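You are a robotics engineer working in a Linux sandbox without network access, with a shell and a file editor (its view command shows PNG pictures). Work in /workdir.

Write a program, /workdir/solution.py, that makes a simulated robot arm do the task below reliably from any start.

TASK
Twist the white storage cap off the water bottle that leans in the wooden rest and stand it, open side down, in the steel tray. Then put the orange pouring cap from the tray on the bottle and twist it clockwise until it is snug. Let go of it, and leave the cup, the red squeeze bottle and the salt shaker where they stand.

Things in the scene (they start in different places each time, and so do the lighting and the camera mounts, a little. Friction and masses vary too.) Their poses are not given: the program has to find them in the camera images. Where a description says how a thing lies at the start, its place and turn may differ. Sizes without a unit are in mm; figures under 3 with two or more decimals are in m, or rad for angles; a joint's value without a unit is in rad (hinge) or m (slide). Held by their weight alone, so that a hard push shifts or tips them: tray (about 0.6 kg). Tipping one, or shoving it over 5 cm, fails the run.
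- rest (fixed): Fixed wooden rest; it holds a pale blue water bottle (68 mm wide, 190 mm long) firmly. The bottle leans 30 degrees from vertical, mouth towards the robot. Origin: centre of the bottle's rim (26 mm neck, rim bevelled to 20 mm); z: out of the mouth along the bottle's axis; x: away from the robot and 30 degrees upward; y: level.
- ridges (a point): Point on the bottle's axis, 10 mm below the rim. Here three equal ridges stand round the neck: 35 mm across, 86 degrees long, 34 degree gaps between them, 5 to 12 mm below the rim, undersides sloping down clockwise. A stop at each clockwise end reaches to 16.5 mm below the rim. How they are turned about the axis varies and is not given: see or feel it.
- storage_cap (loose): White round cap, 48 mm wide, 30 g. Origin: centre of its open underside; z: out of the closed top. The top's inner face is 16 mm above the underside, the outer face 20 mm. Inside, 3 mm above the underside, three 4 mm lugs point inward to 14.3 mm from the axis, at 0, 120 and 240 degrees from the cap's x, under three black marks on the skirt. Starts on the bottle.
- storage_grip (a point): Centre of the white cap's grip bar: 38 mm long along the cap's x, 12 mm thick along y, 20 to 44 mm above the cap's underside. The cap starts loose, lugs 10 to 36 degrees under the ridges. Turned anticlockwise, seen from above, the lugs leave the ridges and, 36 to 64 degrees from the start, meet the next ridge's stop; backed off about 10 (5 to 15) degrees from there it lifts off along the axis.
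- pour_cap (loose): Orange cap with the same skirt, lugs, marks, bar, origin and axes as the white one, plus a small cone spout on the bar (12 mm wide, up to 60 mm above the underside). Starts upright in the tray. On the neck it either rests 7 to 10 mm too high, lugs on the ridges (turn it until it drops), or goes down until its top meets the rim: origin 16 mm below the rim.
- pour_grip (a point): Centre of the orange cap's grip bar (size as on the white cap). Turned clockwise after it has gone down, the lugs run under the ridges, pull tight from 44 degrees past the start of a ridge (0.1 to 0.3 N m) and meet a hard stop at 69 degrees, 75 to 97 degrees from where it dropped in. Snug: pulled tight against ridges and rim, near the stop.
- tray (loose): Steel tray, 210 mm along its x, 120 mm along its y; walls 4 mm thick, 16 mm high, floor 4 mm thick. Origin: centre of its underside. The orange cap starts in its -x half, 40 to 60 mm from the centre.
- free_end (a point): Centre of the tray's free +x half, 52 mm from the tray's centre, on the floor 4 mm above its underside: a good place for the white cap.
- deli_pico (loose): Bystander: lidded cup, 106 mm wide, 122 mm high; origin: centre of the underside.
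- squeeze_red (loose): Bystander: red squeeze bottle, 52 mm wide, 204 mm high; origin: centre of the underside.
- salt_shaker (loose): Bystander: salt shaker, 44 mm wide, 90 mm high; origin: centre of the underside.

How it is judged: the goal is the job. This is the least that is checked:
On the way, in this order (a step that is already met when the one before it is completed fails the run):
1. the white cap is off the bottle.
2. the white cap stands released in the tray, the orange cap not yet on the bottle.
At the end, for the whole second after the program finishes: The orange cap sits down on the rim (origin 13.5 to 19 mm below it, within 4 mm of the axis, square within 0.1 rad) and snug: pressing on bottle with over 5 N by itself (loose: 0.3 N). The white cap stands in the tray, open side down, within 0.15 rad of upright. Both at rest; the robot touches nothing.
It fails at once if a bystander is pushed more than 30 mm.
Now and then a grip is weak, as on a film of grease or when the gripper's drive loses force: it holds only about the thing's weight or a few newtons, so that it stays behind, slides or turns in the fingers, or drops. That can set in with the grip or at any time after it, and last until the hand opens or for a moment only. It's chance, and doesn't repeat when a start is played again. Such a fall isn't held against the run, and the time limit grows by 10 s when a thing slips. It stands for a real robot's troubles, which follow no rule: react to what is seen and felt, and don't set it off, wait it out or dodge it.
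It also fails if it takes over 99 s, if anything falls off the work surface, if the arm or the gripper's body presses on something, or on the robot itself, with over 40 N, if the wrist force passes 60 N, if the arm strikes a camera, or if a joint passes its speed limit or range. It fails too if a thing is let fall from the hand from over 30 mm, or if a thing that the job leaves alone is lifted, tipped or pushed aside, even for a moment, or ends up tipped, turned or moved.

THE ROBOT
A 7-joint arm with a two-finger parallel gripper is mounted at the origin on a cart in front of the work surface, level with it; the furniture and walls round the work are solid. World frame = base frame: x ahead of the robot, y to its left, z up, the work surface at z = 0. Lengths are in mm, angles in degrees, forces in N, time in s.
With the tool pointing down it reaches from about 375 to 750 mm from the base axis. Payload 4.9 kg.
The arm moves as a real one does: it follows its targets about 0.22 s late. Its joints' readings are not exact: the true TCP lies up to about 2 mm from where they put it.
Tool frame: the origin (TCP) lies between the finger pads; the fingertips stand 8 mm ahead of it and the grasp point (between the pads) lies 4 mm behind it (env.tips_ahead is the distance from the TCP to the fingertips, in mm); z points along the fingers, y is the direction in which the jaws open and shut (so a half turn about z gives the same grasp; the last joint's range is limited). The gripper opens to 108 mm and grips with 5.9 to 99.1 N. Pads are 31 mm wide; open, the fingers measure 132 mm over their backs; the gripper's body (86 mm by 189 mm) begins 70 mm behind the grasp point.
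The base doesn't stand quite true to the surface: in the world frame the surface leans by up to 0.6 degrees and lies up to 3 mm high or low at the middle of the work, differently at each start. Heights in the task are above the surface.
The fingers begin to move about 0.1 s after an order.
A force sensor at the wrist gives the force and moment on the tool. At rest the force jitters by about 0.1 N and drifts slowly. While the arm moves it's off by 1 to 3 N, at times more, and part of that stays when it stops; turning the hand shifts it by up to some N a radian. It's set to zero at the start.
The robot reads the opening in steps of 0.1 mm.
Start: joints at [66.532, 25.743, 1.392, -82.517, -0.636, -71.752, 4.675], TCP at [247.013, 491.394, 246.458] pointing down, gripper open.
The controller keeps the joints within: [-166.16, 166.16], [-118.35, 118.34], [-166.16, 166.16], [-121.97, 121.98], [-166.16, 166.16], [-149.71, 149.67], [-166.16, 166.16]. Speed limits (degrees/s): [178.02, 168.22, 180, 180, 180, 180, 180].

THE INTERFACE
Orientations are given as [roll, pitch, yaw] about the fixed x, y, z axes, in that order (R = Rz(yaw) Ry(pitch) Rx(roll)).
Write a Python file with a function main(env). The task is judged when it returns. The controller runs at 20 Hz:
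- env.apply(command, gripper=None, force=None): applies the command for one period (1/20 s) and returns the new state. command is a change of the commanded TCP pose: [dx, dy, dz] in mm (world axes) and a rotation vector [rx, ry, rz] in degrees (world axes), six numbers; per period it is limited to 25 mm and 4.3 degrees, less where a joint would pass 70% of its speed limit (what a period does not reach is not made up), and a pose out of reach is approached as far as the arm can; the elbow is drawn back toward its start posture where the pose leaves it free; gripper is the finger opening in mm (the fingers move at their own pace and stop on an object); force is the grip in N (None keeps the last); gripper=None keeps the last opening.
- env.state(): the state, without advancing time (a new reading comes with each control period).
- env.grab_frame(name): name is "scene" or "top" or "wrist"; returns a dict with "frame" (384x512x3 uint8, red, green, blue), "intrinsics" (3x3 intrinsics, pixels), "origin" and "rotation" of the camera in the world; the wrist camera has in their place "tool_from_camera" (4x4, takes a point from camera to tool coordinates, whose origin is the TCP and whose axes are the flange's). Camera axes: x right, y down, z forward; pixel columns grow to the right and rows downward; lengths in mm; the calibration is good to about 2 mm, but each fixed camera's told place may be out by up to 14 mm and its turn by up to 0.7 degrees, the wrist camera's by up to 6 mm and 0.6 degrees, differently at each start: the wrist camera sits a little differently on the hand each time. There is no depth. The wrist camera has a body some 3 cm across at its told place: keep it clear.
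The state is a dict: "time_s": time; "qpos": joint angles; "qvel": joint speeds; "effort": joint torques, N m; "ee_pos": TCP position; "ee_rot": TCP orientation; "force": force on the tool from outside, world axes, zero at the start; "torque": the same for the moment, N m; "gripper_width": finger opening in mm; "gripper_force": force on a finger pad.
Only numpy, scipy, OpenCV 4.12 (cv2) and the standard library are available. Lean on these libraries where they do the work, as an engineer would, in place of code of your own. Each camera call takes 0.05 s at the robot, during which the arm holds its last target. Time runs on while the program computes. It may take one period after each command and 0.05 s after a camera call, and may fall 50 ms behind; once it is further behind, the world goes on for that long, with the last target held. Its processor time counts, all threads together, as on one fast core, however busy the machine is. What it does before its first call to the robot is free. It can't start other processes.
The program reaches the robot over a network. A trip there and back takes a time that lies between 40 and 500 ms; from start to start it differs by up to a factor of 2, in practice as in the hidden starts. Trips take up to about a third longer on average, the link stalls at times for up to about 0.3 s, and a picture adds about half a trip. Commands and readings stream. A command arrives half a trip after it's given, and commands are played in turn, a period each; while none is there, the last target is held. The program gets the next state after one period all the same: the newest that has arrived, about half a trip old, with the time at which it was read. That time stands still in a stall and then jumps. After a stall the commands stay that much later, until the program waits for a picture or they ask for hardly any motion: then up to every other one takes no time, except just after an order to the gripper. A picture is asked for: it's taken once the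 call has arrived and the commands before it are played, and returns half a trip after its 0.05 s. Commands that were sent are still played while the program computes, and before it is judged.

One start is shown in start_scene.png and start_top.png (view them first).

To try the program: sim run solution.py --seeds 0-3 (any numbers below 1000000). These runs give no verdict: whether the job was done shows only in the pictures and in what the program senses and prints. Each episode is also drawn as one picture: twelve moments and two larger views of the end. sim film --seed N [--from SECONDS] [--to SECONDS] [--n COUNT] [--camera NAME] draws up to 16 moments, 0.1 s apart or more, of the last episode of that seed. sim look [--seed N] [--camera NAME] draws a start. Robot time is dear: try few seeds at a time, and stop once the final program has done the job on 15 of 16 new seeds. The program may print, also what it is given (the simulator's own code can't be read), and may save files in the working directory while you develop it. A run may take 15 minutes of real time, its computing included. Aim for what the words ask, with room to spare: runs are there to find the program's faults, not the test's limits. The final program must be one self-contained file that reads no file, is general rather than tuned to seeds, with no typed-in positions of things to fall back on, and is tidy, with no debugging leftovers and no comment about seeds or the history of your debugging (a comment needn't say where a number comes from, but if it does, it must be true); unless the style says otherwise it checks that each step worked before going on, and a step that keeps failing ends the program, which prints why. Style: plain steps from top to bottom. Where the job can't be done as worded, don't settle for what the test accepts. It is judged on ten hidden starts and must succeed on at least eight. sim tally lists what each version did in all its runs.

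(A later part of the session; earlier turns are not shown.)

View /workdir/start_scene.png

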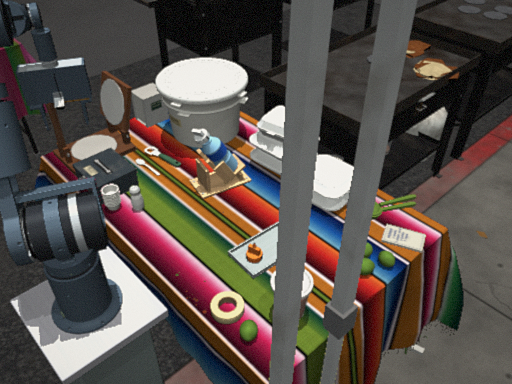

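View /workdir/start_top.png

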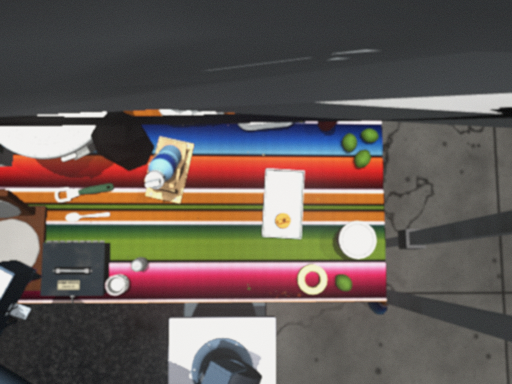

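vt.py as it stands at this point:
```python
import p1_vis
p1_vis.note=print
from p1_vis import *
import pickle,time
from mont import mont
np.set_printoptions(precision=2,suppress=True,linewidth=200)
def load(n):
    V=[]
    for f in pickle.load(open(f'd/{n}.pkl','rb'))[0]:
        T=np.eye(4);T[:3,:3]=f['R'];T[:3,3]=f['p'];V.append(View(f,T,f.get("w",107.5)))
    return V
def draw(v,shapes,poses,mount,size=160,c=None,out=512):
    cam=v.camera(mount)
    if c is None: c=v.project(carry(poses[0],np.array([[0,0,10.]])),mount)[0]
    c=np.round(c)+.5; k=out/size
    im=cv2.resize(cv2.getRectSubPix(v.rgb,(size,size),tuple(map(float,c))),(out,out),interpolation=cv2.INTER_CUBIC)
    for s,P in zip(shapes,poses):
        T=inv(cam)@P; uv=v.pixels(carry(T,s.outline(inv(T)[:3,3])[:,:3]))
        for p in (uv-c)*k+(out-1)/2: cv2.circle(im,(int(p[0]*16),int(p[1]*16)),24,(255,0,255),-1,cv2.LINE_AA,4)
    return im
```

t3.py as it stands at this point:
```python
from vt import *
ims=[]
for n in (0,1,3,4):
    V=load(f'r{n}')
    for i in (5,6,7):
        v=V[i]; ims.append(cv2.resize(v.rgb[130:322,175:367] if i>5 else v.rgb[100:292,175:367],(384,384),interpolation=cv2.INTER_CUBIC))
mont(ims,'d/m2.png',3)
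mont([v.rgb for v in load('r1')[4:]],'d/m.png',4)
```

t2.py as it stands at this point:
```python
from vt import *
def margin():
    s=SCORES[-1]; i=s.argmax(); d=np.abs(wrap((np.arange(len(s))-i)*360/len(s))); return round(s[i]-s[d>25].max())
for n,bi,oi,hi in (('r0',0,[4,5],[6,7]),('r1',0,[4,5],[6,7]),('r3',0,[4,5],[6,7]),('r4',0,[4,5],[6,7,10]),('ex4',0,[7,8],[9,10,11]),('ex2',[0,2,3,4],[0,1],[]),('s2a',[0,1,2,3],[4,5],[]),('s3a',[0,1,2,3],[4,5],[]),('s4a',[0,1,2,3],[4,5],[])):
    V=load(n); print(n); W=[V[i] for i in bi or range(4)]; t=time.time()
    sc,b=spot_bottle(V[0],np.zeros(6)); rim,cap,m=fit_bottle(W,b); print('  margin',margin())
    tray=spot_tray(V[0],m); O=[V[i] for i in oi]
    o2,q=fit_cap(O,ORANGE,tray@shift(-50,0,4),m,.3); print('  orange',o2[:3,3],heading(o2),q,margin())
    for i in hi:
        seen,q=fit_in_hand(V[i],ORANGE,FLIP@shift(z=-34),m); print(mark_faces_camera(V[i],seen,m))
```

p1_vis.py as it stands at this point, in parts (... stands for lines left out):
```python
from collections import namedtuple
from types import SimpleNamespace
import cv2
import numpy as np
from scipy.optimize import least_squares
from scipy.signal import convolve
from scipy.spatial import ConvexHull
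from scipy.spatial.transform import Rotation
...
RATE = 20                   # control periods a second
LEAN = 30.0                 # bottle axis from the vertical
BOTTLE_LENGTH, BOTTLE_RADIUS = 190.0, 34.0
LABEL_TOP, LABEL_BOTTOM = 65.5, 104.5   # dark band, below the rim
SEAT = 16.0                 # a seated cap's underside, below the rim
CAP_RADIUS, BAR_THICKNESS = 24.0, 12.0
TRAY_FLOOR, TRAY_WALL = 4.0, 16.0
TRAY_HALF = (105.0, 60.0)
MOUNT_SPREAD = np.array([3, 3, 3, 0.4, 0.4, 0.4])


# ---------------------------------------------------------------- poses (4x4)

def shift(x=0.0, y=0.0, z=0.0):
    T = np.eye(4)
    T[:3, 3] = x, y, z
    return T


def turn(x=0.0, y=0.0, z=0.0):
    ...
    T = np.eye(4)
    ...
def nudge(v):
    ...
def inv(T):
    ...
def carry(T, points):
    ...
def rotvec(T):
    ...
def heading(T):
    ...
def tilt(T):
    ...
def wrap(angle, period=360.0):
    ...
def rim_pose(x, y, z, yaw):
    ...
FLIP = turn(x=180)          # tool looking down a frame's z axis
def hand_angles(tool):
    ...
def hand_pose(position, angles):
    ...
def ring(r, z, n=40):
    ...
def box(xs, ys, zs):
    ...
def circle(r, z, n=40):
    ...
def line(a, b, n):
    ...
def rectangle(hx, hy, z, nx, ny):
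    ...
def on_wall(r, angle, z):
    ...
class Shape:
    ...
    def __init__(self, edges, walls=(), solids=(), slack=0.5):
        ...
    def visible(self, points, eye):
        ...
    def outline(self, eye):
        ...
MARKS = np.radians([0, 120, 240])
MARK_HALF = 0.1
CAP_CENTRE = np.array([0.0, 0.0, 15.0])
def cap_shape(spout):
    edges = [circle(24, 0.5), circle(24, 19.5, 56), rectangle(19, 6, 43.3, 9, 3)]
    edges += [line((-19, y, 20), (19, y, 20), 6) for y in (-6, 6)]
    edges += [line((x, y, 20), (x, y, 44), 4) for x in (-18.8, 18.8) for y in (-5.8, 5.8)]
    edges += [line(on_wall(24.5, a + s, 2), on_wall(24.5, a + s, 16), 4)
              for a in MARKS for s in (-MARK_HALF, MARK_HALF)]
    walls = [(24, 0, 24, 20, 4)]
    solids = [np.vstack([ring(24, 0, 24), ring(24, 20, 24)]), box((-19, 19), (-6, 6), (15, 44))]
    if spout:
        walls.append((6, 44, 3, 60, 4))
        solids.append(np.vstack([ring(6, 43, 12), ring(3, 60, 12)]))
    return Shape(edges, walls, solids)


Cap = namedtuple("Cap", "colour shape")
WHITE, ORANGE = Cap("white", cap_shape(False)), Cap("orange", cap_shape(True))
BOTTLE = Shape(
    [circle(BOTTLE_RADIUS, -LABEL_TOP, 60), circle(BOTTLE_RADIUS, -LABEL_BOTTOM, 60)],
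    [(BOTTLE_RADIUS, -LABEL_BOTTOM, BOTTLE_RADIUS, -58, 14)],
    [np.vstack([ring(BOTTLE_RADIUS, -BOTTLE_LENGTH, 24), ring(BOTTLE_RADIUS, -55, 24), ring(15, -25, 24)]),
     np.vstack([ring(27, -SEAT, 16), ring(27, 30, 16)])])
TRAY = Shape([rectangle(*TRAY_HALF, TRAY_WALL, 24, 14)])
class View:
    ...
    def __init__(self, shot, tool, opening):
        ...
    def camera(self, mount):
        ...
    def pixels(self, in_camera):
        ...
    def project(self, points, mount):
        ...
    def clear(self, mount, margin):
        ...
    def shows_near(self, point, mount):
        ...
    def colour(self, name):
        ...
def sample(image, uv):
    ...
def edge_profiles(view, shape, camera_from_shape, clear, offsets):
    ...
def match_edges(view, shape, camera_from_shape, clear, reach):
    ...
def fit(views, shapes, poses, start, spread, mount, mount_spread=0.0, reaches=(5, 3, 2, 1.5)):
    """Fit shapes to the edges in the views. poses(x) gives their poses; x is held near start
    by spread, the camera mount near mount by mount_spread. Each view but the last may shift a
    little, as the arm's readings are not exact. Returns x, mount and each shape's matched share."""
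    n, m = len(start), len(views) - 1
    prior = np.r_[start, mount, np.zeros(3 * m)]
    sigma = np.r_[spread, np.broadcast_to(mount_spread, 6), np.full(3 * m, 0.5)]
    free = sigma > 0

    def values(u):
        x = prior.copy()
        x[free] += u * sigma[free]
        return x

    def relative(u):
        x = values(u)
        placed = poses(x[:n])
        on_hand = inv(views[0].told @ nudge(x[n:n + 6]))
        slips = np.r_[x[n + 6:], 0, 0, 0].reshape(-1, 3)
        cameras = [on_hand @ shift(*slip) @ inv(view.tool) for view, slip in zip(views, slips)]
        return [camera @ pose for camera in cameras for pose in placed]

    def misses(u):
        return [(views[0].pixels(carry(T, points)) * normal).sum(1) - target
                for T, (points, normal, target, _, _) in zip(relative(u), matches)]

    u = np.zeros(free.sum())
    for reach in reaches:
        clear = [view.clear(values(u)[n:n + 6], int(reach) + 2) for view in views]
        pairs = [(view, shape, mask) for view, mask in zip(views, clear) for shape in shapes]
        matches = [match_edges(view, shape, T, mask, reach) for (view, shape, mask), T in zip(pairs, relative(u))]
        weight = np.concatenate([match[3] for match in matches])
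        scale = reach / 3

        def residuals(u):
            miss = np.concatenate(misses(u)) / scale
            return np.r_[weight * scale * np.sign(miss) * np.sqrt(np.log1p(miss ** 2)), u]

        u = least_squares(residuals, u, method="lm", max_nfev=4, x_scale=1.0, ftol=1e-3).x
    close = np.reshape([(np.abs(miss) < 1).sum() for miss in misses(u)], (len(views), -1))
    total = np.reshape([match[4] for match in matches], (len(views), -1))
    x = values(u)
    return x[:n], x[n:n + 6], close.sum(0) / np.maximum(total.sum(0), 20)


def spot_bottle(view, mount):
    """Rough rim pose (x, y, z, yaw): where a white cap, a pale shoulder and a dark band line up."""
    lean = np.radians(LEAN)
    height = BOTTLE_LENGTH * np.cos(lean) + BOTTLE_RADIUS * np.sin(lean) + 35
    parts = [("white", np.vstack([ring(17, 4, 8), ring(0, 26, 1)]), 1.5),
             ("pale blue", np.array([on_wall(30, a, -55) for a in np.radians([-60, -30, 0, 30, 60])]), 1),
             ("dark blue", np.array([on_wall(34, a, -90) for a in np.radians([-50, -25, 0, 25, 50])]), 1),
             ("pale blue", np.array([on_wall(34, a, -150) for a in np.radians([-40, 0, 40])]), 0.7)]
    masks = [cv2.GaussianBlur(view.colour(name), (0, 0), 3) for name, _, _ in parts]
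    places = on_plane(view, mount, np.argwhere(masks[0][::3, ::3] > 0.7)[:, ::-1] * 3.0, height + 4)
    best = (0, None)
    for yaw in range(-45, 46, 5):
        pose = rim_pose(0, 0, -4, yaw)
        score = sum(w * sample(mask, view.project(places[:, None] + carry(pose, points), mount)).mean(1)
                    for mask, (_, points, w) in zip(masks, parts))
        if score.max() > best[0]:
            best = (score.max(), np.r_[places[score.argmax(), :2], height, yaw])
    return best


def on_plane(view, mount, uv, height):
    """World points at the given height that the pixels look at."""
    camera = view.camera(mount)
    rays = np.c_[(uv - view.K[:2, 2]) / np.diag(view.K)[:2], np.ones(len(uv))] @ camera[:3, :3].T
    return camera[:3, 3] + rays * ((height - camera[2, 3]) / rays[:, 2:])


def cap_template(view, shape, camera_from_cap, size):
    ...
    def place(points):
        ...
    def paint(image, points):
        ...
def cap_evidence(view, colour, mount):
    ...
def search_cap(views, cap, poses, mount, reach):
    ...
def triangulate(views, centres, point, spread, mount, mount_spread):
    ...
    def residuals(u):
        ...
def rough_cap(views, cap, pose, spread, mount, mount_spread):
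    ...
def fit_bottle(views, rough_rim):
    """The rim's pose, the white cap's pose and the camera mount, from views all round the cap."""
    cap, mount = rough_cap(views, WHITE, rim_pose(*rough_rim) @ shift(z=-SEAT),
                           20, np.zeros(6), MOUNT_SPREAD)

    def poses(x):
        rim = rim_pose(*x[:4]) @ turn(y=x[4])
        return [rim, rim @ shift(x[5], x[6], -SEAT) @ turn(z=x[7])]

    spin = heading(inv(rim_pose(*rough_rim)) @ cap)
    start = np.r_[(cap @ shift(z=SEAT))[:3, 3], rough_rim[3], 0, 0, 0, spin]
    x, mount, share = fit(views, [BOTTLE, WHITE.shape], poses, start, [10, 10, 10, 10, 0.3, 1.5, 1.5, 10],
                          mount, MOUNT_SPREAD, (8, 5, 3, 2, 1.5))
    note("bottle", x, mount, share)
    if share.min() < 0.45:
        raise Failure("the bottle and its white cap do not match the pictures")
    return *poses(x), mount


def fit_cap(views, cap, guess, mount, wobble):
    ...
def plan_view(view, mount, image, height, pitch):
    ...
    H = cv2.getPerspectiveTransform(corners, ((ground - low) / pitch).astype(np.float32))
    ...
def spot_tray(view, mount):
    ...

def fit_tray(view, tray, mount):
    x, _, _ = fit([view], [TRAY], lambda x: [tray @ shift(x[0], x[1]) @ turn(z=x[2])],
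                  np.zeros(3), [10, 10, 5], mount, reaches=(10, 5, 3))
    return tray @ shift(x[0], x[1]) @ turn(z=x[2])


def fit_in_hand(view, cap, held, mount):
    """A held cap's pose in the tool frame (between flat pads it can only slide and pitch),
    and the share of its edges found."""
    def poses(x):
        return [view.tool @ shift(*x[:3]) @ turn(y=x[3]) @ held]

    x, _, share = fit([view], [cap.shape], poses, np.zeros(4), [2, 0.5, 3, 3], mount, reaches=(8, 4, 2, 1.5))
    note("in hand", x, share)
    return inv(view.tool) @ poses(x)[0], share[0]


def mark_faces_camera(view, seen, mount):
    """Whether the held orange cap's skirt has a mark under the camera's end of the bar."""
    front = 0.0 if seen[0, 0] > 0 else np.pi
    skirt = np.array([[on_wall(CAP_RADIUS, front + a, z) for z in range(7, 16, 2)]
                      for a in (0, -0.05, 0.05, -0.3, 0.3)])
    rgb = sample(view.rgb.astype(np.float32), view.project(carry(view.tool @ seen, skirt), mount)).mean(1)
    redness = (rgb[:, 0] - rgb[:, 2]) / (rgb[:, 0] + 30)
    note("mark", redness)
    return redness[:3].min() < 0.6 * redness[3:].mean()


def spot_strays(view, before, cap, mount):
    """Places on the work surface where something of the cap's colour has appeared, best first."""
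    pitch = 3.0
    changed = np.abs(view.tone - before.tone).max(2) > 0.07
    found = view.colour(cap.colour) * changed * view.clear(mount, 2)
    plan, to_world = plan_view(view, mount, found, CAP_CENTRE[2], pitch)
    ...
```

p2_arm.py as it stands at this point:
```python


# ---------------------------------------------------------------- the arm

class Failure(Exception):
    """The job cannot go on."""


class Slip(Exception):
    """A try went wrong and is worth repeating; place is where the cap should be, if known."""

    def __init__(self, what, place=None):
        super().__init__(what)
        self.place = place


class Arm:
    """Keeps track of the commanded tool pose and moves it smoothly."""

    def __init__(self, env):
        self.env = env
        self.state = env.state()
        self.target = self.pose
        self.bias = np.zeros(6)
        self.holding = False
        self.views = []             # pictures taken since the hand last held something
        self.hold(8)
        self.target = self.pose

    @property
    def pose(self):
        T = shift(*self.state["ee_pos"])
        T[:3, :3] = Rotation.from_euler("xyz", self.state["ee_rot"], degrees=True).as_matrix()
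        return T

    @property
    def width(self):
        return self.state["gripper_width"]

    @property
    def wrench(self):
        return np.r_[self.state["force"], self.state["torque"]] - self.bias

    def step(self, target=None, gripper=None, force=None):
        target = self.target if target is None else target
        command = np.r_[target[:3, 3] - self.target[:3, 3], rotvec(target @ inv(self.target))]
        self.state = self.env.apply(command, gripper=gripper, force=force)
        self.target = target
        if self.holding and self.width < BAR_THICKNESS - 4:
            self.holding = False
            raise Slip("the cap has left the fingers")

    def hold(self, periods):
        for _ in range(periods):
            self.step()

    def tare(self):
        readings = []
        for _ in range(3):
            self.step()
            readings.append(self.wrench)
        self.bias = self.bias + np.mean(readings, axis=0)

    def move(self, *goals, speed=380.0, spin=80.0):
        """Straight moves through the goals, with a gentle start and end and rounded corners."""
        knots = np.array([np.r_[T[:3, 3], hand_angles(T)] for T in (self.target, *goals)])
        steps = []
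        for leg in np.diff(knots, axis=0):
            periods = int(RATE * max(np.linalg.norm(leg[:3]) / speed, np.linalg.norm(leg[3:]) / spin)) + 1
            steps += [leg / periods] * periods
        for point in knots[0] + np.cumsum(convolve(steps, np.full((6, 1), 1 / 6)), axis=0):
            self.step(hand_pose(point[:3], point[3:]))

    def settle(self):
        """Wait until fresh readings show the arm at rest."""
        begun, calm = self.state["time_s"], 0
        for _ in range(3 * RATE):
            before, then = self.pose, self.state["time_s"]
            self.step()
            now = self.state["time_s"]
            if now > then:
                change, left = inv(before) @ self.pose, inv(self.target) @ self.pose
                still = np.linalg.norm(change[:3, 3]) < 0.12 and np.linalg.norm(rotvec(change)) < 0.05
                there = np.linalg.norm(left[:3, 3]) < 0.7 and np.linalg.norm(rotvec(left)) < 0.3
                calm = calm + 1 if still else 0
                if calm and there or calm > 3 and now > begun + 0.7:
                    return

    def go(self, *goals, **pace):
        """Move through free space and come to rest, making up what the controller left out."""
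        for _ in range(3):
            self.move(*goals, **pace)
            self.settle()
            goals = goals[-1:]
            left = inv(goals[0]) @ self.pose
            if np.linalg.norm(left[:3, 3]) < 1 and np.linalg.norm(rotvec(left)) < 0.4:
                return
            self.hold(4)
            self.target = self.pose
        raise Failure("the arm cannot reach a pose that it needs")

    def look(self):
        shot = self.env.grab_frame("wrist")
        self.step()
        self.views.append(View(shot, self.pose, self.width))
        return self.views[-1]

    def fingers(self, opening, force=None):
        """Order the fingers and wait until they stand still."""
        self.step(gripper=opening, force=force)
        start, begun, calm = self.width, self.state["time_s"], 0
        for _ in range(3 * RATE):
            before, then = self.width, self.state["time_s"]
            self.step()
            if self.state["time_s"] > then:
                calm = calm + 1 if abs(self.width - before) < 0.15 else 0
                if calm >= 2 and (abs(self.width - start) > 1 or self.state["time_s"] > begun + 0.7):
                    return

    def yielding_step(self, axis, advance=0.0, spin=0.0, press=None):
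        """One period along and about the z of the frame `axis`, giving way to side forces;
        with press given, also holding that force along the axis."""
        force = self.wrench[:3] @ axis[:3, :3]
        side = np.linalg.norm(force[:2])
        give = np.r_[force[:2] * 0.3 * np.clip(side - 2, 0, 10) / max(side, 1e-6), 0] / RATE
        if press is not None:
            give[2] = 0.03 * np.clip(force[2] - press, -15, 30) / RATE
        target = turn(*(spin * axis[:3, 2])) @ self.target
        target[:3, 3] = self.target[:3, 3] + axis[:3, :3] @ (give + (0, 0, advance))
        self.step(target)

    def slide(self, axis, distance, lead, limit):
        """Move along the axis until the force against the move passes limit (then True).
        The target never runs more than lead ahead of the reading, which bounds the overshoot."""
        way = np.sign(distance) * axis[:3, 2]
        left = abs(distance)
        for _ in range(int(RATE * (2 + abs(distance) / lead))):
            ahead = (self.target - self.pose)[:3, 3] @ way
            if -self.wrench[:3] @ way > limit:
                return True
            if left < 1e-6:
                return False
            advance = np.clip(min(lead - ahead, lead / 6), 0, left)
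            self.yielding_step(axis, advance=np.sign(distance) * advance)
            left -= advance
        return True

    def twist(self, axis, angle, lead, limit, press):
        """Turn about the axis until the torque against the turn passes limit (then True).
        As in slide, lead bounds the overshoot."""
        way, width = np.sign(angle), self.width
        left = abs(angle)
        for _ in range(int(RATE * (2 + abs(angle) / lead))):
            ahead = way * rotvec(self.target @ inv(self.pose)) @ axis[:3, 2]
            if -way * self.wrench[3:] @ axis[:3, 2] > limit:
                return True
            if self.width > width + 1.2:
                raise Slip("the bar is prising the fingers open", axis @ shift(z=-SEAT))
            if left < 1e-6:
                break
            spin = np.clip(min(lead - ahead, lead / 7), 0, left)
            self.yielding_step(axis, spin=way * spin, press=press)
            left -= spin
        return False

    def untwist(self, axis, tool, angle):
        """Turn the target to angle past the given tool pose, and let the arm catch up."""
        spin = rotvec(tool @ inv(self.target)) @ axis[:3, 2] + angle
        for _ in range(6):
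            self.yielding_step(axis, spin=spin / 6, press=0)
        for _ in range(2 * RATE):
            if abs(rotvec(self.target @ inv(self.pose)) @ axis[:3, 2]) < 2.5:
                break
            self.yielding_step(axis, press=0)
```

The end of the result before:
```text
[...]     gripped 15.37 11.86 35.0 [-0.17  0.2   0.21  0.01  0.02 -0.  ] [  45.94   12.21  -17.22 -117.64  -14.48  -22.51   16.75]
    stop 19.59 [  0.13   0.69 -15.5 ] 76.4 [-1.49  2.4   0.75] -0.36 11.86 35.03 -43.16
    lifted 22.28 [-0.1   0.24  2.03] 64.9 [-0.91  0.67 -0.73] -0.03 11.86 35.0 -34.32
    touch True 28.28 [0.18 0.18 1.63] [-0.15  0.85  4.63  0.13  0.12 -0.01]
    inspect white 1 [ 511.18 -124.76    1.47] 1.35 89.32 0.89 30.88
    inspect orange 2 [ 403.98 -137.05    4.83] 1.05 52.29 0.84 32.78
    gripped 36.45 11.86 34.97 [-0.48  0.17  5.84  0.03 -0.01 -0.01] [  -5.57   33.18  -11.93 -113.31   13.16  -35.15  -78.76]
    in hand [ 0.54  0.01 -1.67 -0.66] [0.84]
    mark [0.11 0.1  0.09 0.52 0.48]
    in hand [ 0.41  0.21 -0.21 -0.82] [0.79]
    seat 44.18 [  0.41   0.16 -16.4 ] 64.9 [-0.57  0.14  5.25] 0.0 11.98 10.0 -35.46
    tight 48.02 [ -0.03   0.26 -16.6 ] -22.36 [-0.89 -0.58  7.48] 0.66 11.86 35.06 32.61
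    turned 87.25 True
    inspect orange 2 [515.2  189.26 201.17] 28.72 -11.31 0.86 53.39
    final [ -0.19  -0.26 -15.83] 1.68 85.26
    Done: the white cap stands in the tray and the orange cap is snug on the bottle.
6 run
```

```bash
cd /workdir; cat > t3.py <<'E'
from vt import *
V=load('r7'); sc,b=spot_bottle(V[0],np.zeros(6)); print(sc,b); P=rim_pose(*b)
ims=[draw(v,[BOTTLE,WHITE.shape],[P,P@shift(z=-16)],np.zeros(6),300,out=384) for v in V]
V=load('r5'); m=np.array([-1.92,4.1,-3.12,-0.31,-0.12,0.32])
H=FLIP@shift(z=-34)@turn(z=180)
for i in (6,7):
    seen,q=fit_in_hand(V[i],ORANGE,H,m)
    ims+=[draw(V[i],[ORANGE.shape],[V[i].tool@X],m,150,out=384) for X in (H,seen)]
V=load('r6'); ims+=[cv2.resize(v.rgb,(384,384)) for v in V[-3:]]
mont(ims,'d/m.png',4)
L=pickle.load(open('d/r6.pkl','rb'))[1]
for l in L:
    if 39.2<l['time_s']<41: print(round(l['time_s'],2),l['ee_pos'],l['gripper_width'],round(l['gripper_force'],2),l['force']-l['bias'][:3])
E
python3 t3.py; sim film --seed 6 --from 39.6 --to 42.6 --n 16 --camera scene;  sim film --seed 6 --from 39.6 --to 41.2 --n 16 --camera wrist
```

View /workdir/d/m.png

```text
4.1109033 [468.57 242.37 216.54 -20.  ]
in hand [ 0.25 -0.49 -3.51  0.25] [0.81]
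in hand [ 4.03 -0.61  2.01 -8.44] [0.55]
39.22 [478.72 -83.38  43.22] 20.34 0.0 [ 0.11 -0.    0.04]
39.29 [478.72 -83.4   43.23] 11.864999999999998 35.0 [ 0.1  -0.13  2.26]
39.34 [478.72 -83.43  43.27] 11.864999999999998 34.98 [-0.12 -0.08  0.19]
39.38 [478.73 -83.43  43.26] 11.864999999999998 34.98 [-0.19 -0.09  0.46]
39.44 [478.72 -83.43  43.25] 11.864999999999998 34.98 [-0.13 -0.08  0.84]
39.48 [478.73 -83.42  43.26] 11.864999999999998 34.98 [-0.06 -0.1   0.83]
39.54 [478.72 -83.43  43.25] 11.864999999999998 34.98 [-0.12 -0.24  0.79]
39.58 [478.72 -83.43  43.25] 11.864999999999998 34.98 [-0.28 -0.23  0.89]
39.64 [478.72 -83.42  43.25] 11.864999999999998 34.98 [-0.17 -0.25  1.09]
39.68 [478.73 -83.43  43.25] 11.864999999999998 34.98 [-0.4  -0.22  1.2 ]
39.73 [478.72 -83.43  43.25] 11.864999999999998 34.98 [-0.26 -0.39  0.91]
39.78 [478.71 -83.39  43.3 ] 11.864999999999998 34.98 [-0.05 -0.   -0.53]
39.84 [478.84 -83.37  43.66] 11.864999999999998 34.98 [ 0.16 -0.1  -0.53]
40.28 [479.07 -83.32  62.74] 11.978 14.75 [0.13 0.16 0.17]
40.34 [478.99 -83.32  63.74] 11.978 3.38 [-0.1   0.13 -0.47]
40.39 [478.85 -83.34  64.18] 11.978 2.85 [-0.12 -0.02 -0.65]
40.44 [478.73 -83.37  64.42] 11.978 2.79 [-0.13  0.1  -0.57]
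40.49 [478.63 -83.4   64.56] 11.978 2.78 [ 0.06 -0.08 -0.36]
40.55 [478.47 -83.4   64.88] 10.283 0.36 [ 0.28  0.11 -0.64]
40.6 [478.29 -83.38  65.9 ] 8.475 2.72 [0.45 0.19 0.33]
40.7 [478.   -83.39  72.14] 5.763 2.78 [ 0.03 -0.85 -0.33]
40.74 [478.03 -83.43  76.87] 2.938 0.0 [-0.45 -0.69 -1.63]
40.75 [478.05 -83.44  77.96] 2.4859999999999998 0.0 [-0.33 -0.07 -1.92]
40.85 [478.6  -82.62  94.2 ] 0.45199999999999996 0.0 [ 0.68  0.32 -0.09]
40.88 [478.83 -82.06  98.64] 0.45199999999999996 0.0 [1.14 0.01 0.93]
40.92 [479.34 -80.74 106.66] 2.034 0.0 [ 0.27 -0.3   0.83]
picture: /workdir/pics/part_0_6.png
picture: /workdir/pics/part_1_6.png
```

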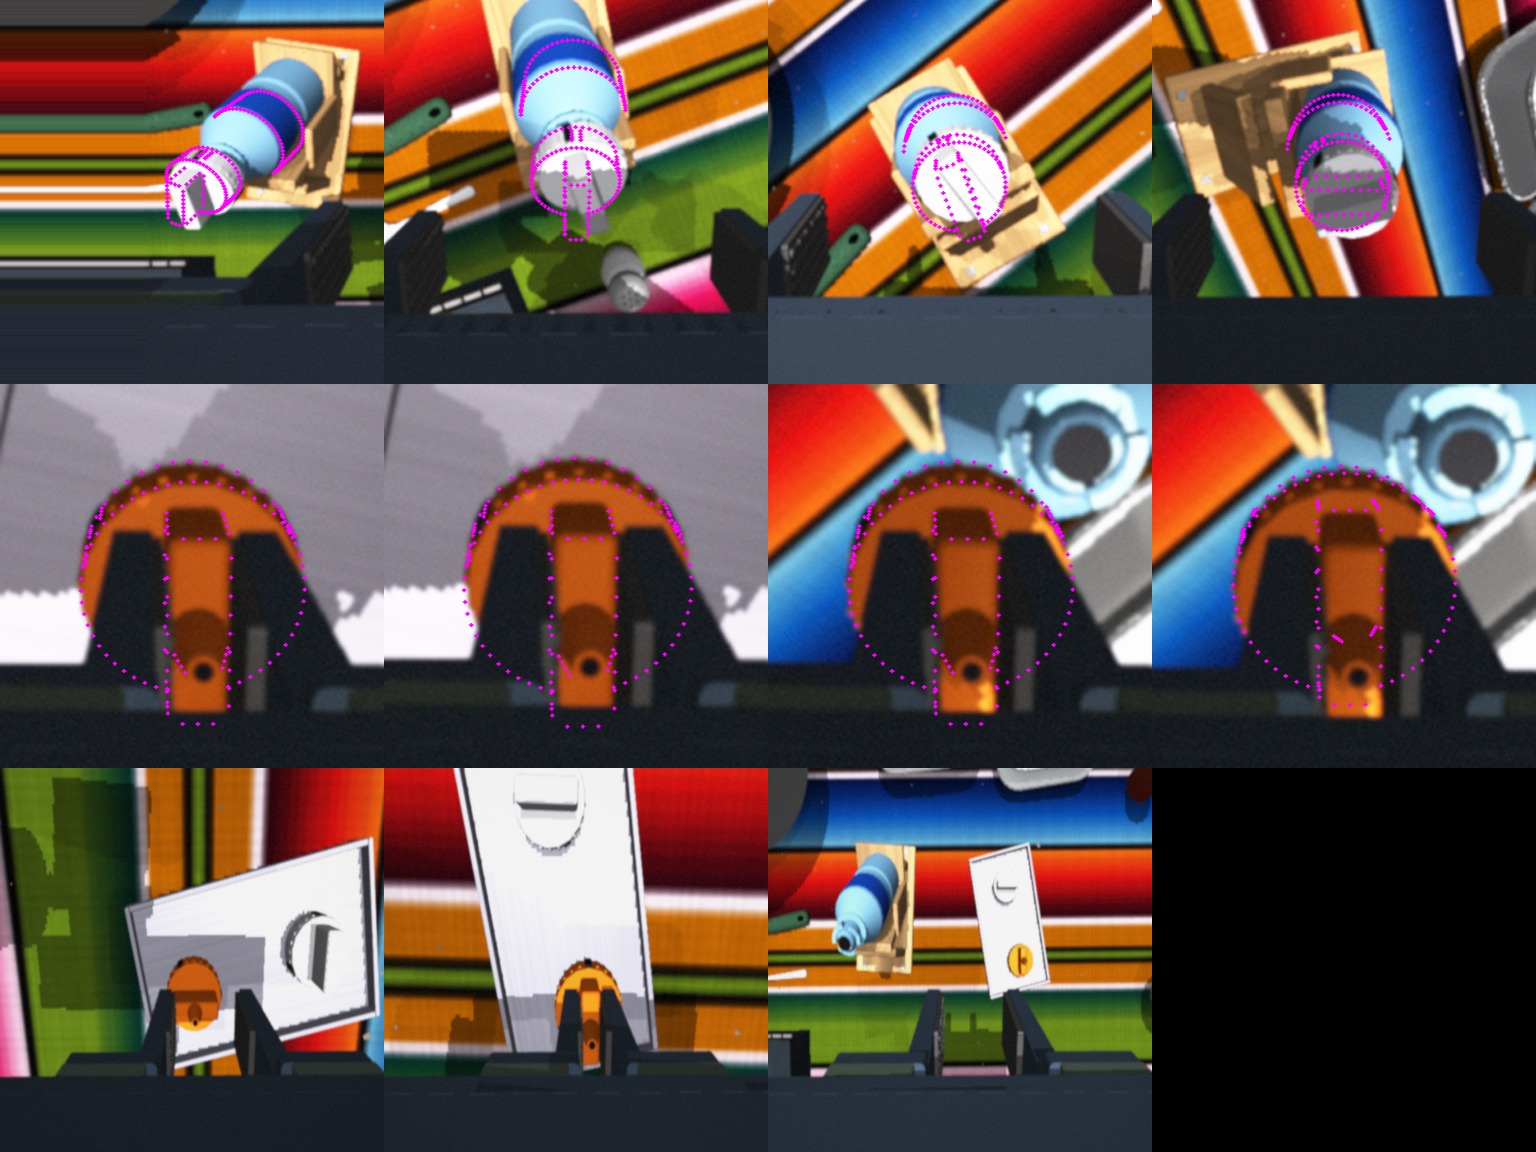

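```bash
cd /workdir; python3 - <<'E'
s=open('p1_vis.py').read()
a=s.index("def spot_bottle");b=s.index("def on_plane")
s=s[:a]+'''def bottle_scores(view, mount, rims, yaws):
    """For each yaw and rim position: how well a white cap, a pale body and a dark band line up."""
    def upper(z, angles):
        return np.array([on_wall(BOTTLE_RADIUS, a, z) for a in np.radians(angles)])

    parts = [("white", np.vstack([ring(17, 4, 8), ring(0, 26, 1)]), 1.5),
             ("pale blue", upper(-55, [-60, -30, 0, 30, 60]), 1.0),
             ("dark blue", upper(-85, [-60, -30, 0, 30, 60]), 1.0),
             ("pale blue", upper(-150, [-50, 0, 50]), 0.7)]
    scores = 0.0
    for colour, points, weight in parts:
        mask = cv2.GaussianBlur(view.colour(colour), (0, 0), 3)
        scores += weight * np.array([
            sample(mask, view.project(rims[:, None] + carry(rim_pose(0, 0, 0, yaw), points), mount)).mean(1)
            for yaw in yaws])
    return scores


def spot_bottle(view, mount):
    """Rough x, y, z and yaw of the rim, taking the bottle's foot to be a little above the surface."""
    lean = np.radians(LEAN)
    height = BOTTLE_LENGTH * np.cos(lean) + BOTTLE_RADIUS * np.sin(lean) + 35
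    white = cv2.GaussianBlur(view.colour("white"), (0, 0), 3)[::3, ::3] > 0.7
    if white.any():
        rims = on_plane(view, mount, np.argwhere(white)[:, ::-1] * 3.0, height)
        yaws = np.arange(-45, 46, 5)
        scores = bottle_scores(view, mount, rims, yaws)
        i, j = np.unravel_index(scores.argmax(), scores.shape)
        note("score", scores[i, j])
        if scores[i, j] > 2.5:
            return np.r_[rims[j], yaws[i]]
    raise Failure("the bottle with its white cap is not in sight")


'''+s[b:]
s=s.replace('''    spin = heading(inv(rim_pose(*rough_rim)) @ cap)
    start = np.r_[(cap @ shift(z=SEAT))[:3, 3], rough_rim[3], 0, 0, 0, spin]
''','''    centre, yaws = (cap @ shift(z=SEAT))[:3, 3], rough_rim[3] + np.arange(-20, 21)
    yaw = yaws[sum(bottle_scores(view, mount, centre[None], yaws) for view in views[:2]).argmax()]
    start = np.r_[centre, yaw, 0, 0, 0, heading(inv(rim_pose(*centre, yaw)) @ cap)]
    note("start", rough_rim, start)
''')
s=s.replace("[view.clear(values(u)[n:n + 6], int(reach) + 2) for","[view.clear(values(u)[n:n + 6], 3) for")
s=s.replace("        walls.append((6, 44, 3, 60, 4))\n","        edges.append(circle(1.7, 60, 10))\n        walls.append((6, 44, 3, 60, 4))\n")
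a=s.index("def fit_in_hand");b=s.index("def mark_faces")
s=s[:a]+'''def fit_in_hand(view, cap, held, mount):
    """Check a held cap against its expected pose in the tool frame. Returns the pose in which
    it is seen and whether it has slid; between flat pads it can only shift and pitch."""
    def poses(x):
        return [view.tool @ shift(*x[:3]) @ turn(y=x[3]) @ held]

    def attempt(start, spread, reaches):
        x, _, share = fit([view], [cap.shape], poses, np.array(start, float), spread, mount, reaches=reaches)
        return share[0], x

    share, x = attempt((0, 0, 0, 0), [1, 0.5, 1.5, 1], (3, 2, 1.5))
    note("in hand", x, share)
    if share > 0.6:
        return inv(view.tool) @ poses(x)[0], False
    moved, y = max((attempt((dx, 0, dz, pitch), [3, 0.5, 3, 5], (6, 3, 1.5))
                    for dx in (-5, 0, 5) for dz in (2, 9) for pitch in (-12, 0, 12)), key=lambda found: found[0])
    note("  moved", y, moved)
    if share > 0.35 and moved < share + 0.2:
        return inv(view.tool) @ poses(x)[0], False
    return inv(view.tool) @ poses(y)[0], True


'''+s[b:]
s=s.replace('''

# ---------------------------------------------------------------- poses''','''

class Failure(Exception):
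    """The job cannot go on."""


class Slip(Exception):
    """A try went wrong and is worth repeating; place is where the cap should be, if known."""

    def __init__(self, what, place=None):
        super().__init__(what)
        self.place = place


# ---------------------------------------------------------------- poses''')
open('p1_vis.py','w').write(s)
s=open('p2_arm.py').read()
a=s.index("class Failure");b=s.index("class Arm")
open('p2_arm.py','w').write(s[:a]+s[b:])
E
cat > t2.py <<'E'
from vt import *
ims=[]
for n,hi in (('r7',[]),('r0',[6,7]),('r1',[6,7]),('r3',[6,7]),('r4',[6,7,10]),('r5',[6,7]),('r6',[6]),('r8',[6,7]),('r9',[6,7]),('ex4',[9,10,11])):
    V=load(n); print(n); W=V[:4]
    b=spot_bottle(V[0],np.zeros(6)); rim,cap,m=fit_bottle(W,b)
    for i in hi:
        seen,q=fit_in_hand(V[i],ORANGE,FLIP@shift(z=-34)@turn(z=180*(n=='r5')),m)
    if n in('r7','r1'):
        L=rim@turn(y=30); L[2,3]=rim[2,3]-215
        S=Shape([rectangle(90,55,12,30,20)+np.r_[75,0,0,0,0,0]])
        for v in W: ims.append(draw(v,[S,BOTTLE],[L,rim],m,260,c=v.project(carry(rim,np.array([[0,0,-90.]])),m)[0],out=450))
for H in (shift(0,0,6),shift(0,0,12),shift(4,0,3),turn(y=12),shift(-3,0,5)@turn(y=-10)):
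    t=time.time();seen,q=fit_in_hand(V[11],ORANGE,inv(H)@FLIP@shift(z=-34),m); print(q,seen[:3,3],tilt(FLIP@seen),time.time()-t)
mont(ims,'d/m.png',4)
E
OMP_NUM_THREADS=1 python3 t2.py | grep -v 'score'
```

View /workdir/d/m.png

```text
r7
start [468.25 241.62 216.54 -20.  ] [471.03 236.96 220.62  -9.     0.     0.     0.     8.41]
bottle [471.69 236.02 221.63  -7.02  -0.37  -1.31   0.65   5.2 ] [ 2.29  0.58  0.29  0.21 -0.31  0.77] [0.87 0.81]
r0
start [526.77 178.99 216.54 -25.  ] [530.94 176.01 220.49 -16.     0.     0.     0.    -7.79]
bottle [532.27 175.62 221.26 -16.32  -0.06  -1.21  -0.17 -10.3 ] [-2.77 -2.86 -0.09  0.09  0.28  0.73] [0.89 0.8 ]
in hand [ 0.2   0.24 -0.4  -0.34] 0.7794117647058824
in hand [-0.07  0.31  0.64 -0.3 ] 0.8260869565217391
r1
start [523.88 199.45 216.54  20.  ] [528.34 198.6  214.81  18.     0.     0.     0.   -34.26]
bottle [529.9  199.75 216.36  17.97  -0.05  -2.1   -0.87 -33.12] [ 3.24 -2.3  -0.94  0.03  0.08  0.59] [0.89 0.82]
in hand [-0.02 -0.   -0.57 -0.24] 0.8333333333333334
in hand [ 0.04  0.11 -0.36 -0.1 ] 0.821917808219178
r3
start [518.03 152.8  216.54   0.  ] [519.25 151.9  214.15   4.     0.     0.     0.   -57.45]
bottle [522.31 151.75 215.35   5.11  -0.77  -3.31   0.5  -62.51] [-1.01 -0.11  1.25  0.06  0.15  0.6 ] [0.88 0.77]
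in hand [ 0.65  0.12  0.22 -0.41] 0.7183098591549296
in hand [ 0.74  0.04  0.11 -0.41] 0.6901408450704225
r4
start [549.96 143.65 216.54 -20.  ] [548.41 140.96 219.71 -14.     0.     0.     0.   -59.16]
bottle [551.17 139.88 219.34 -13.57  -0.45  -2.52   0.67 -61.62] [-0.78  3.07 -6.18  0.15  0.04  0.66] [0.84 0.81]
in hand [ 0.09  0.08  0.29 -0.36] 0.7727272727272727
in hand [ 0.17  0.11  0.49 -0.43] 0.8656716417910447
in hand [ 0.01  0.03 -0.35  0.73] 0.7692307692307693
r5
start [515.32 161.71 216.54 -10.  ] [510.81 166.6  218.25  -7.     0.     0.     0.   -80.59]
bottle [513.16 165.21 218.69  -5.09  -0.35  -2.37   1.18 -82.9 ] [-2.04  4.32 -2.86 -0.25 -0.09  0.32] [0.84 0.78]
in hand [-0.33 -0.15 -0.25 -0.32] 0.7313432835820896
in hand [-0.41 -0.31 -0.21 -0.35] 0.835820895522388
r6
start [497.79 185.44 216.54 -10.  ] [498.01 184.29 221.9   -3.     0.     0.     0.   -30.02]
bottle [500.92 185.27 221.11  -3.91  -0.1   -1.87  -0.86 -32.53] [-3.01 -0.59  1.27  0.09  0.19  0.51] [0.86 0.82]
in hand [ 0.31  0.03 -0.14 -0.44] 0.8695652173913043
r8
start [503.48 232.02 216.54   5.  ] [505.74 233.62 215.2   11.     0.     0.     0.   -41.16]
bottle [509.1  235.27 215.93  11.87  -0.24  -3.11  -0.98 -40.88] [ 1.51 -0.19 -0.53  0.41 -0.19 -0.15] [0.78 0.84]
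in hand [ 0.14 -0.04 -0.34 -0.03] 0.7571428571428571
in hand [ 0.07 -0.02  0.01 -0.05] 0.8285714285714286
r9
start [506.51 185.34 216.54   5.  ] [504.97 187.46 215.51  10.     0.     0.     0.    13.65]
bottle [507.44 187.88 215.03  11.82  -0.12  -1.45   0.29  13.36] [-2.84 -0.45 -0.11 -0.17 -0.12  0.29] [0.77 0.83]
in hand [ 0.07  0.05  0.14 -0.61] 0.782608695652174
in hand [ 0.15  0.21  0.28 -0.42] 0.8059701492537313
ex4
start [512.08 173.18 216.54 -20.  ] [515.67 176.39 217.92 -14.     0.     0.     0.   -77.18]
bottle [518.66 174.86 218.03 -13.01  -0.19  -3.01   0.68 -81.04] [-0.95 -3.32 -2.98  0.07 -0.27  0.09] [0.84 0.79]
in hand [-0.22  0.02 -0.67 -0.08] 0.8115942028985508
in hand [-0.18 -0.01 -0.69 -0.09] 0.8714285714285714
in hand [-0.17  0.03 -0.53 -0.41] 0.8
in hand [ 1.05 -0.13  0.65 -0.64] 0.6714285714285714
False [ 0.74 -0.13 28.65] 0.6372782533613559 0.020227670669555664
in hand [ 0.27  0.14 -0.09  0.28] 0.3392857142857143
  moved [ 0.59 -0.03  8.7  -1.24] 0.8028169014084507
True [ 0.12 -0.03 30.7 ] 1.23753324937002 0.3243582248687744
in hand [-0.67  0.06 -0.64 -0.01] 0.36585365853658536
  moved [ 4.73 -0.01 -0.06 -1.24] 0.8028169014084507
True [ 0.06 -0.01 30.85] 1.2449025041537676 0.26577162742614746
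in hand [ 0.11  0.39 -0.05  0.44] 0.43137254901960786
  moved [ 0.03  0.02 -1.03 11.39] 0.8142857142857143
True [-0.33  0.02 32.97] 0.6073195833996204 0.3045177459716797
in hand [-0.19 -0.48  0.84 -0.38] 0.27631578947368424
  moved [ -2.19  -0.03   1.39 -11.39] 0.8028169014084507
True [ 0.11 -0.03 30.46] 1.388337408680337 0.3651390075683594
```

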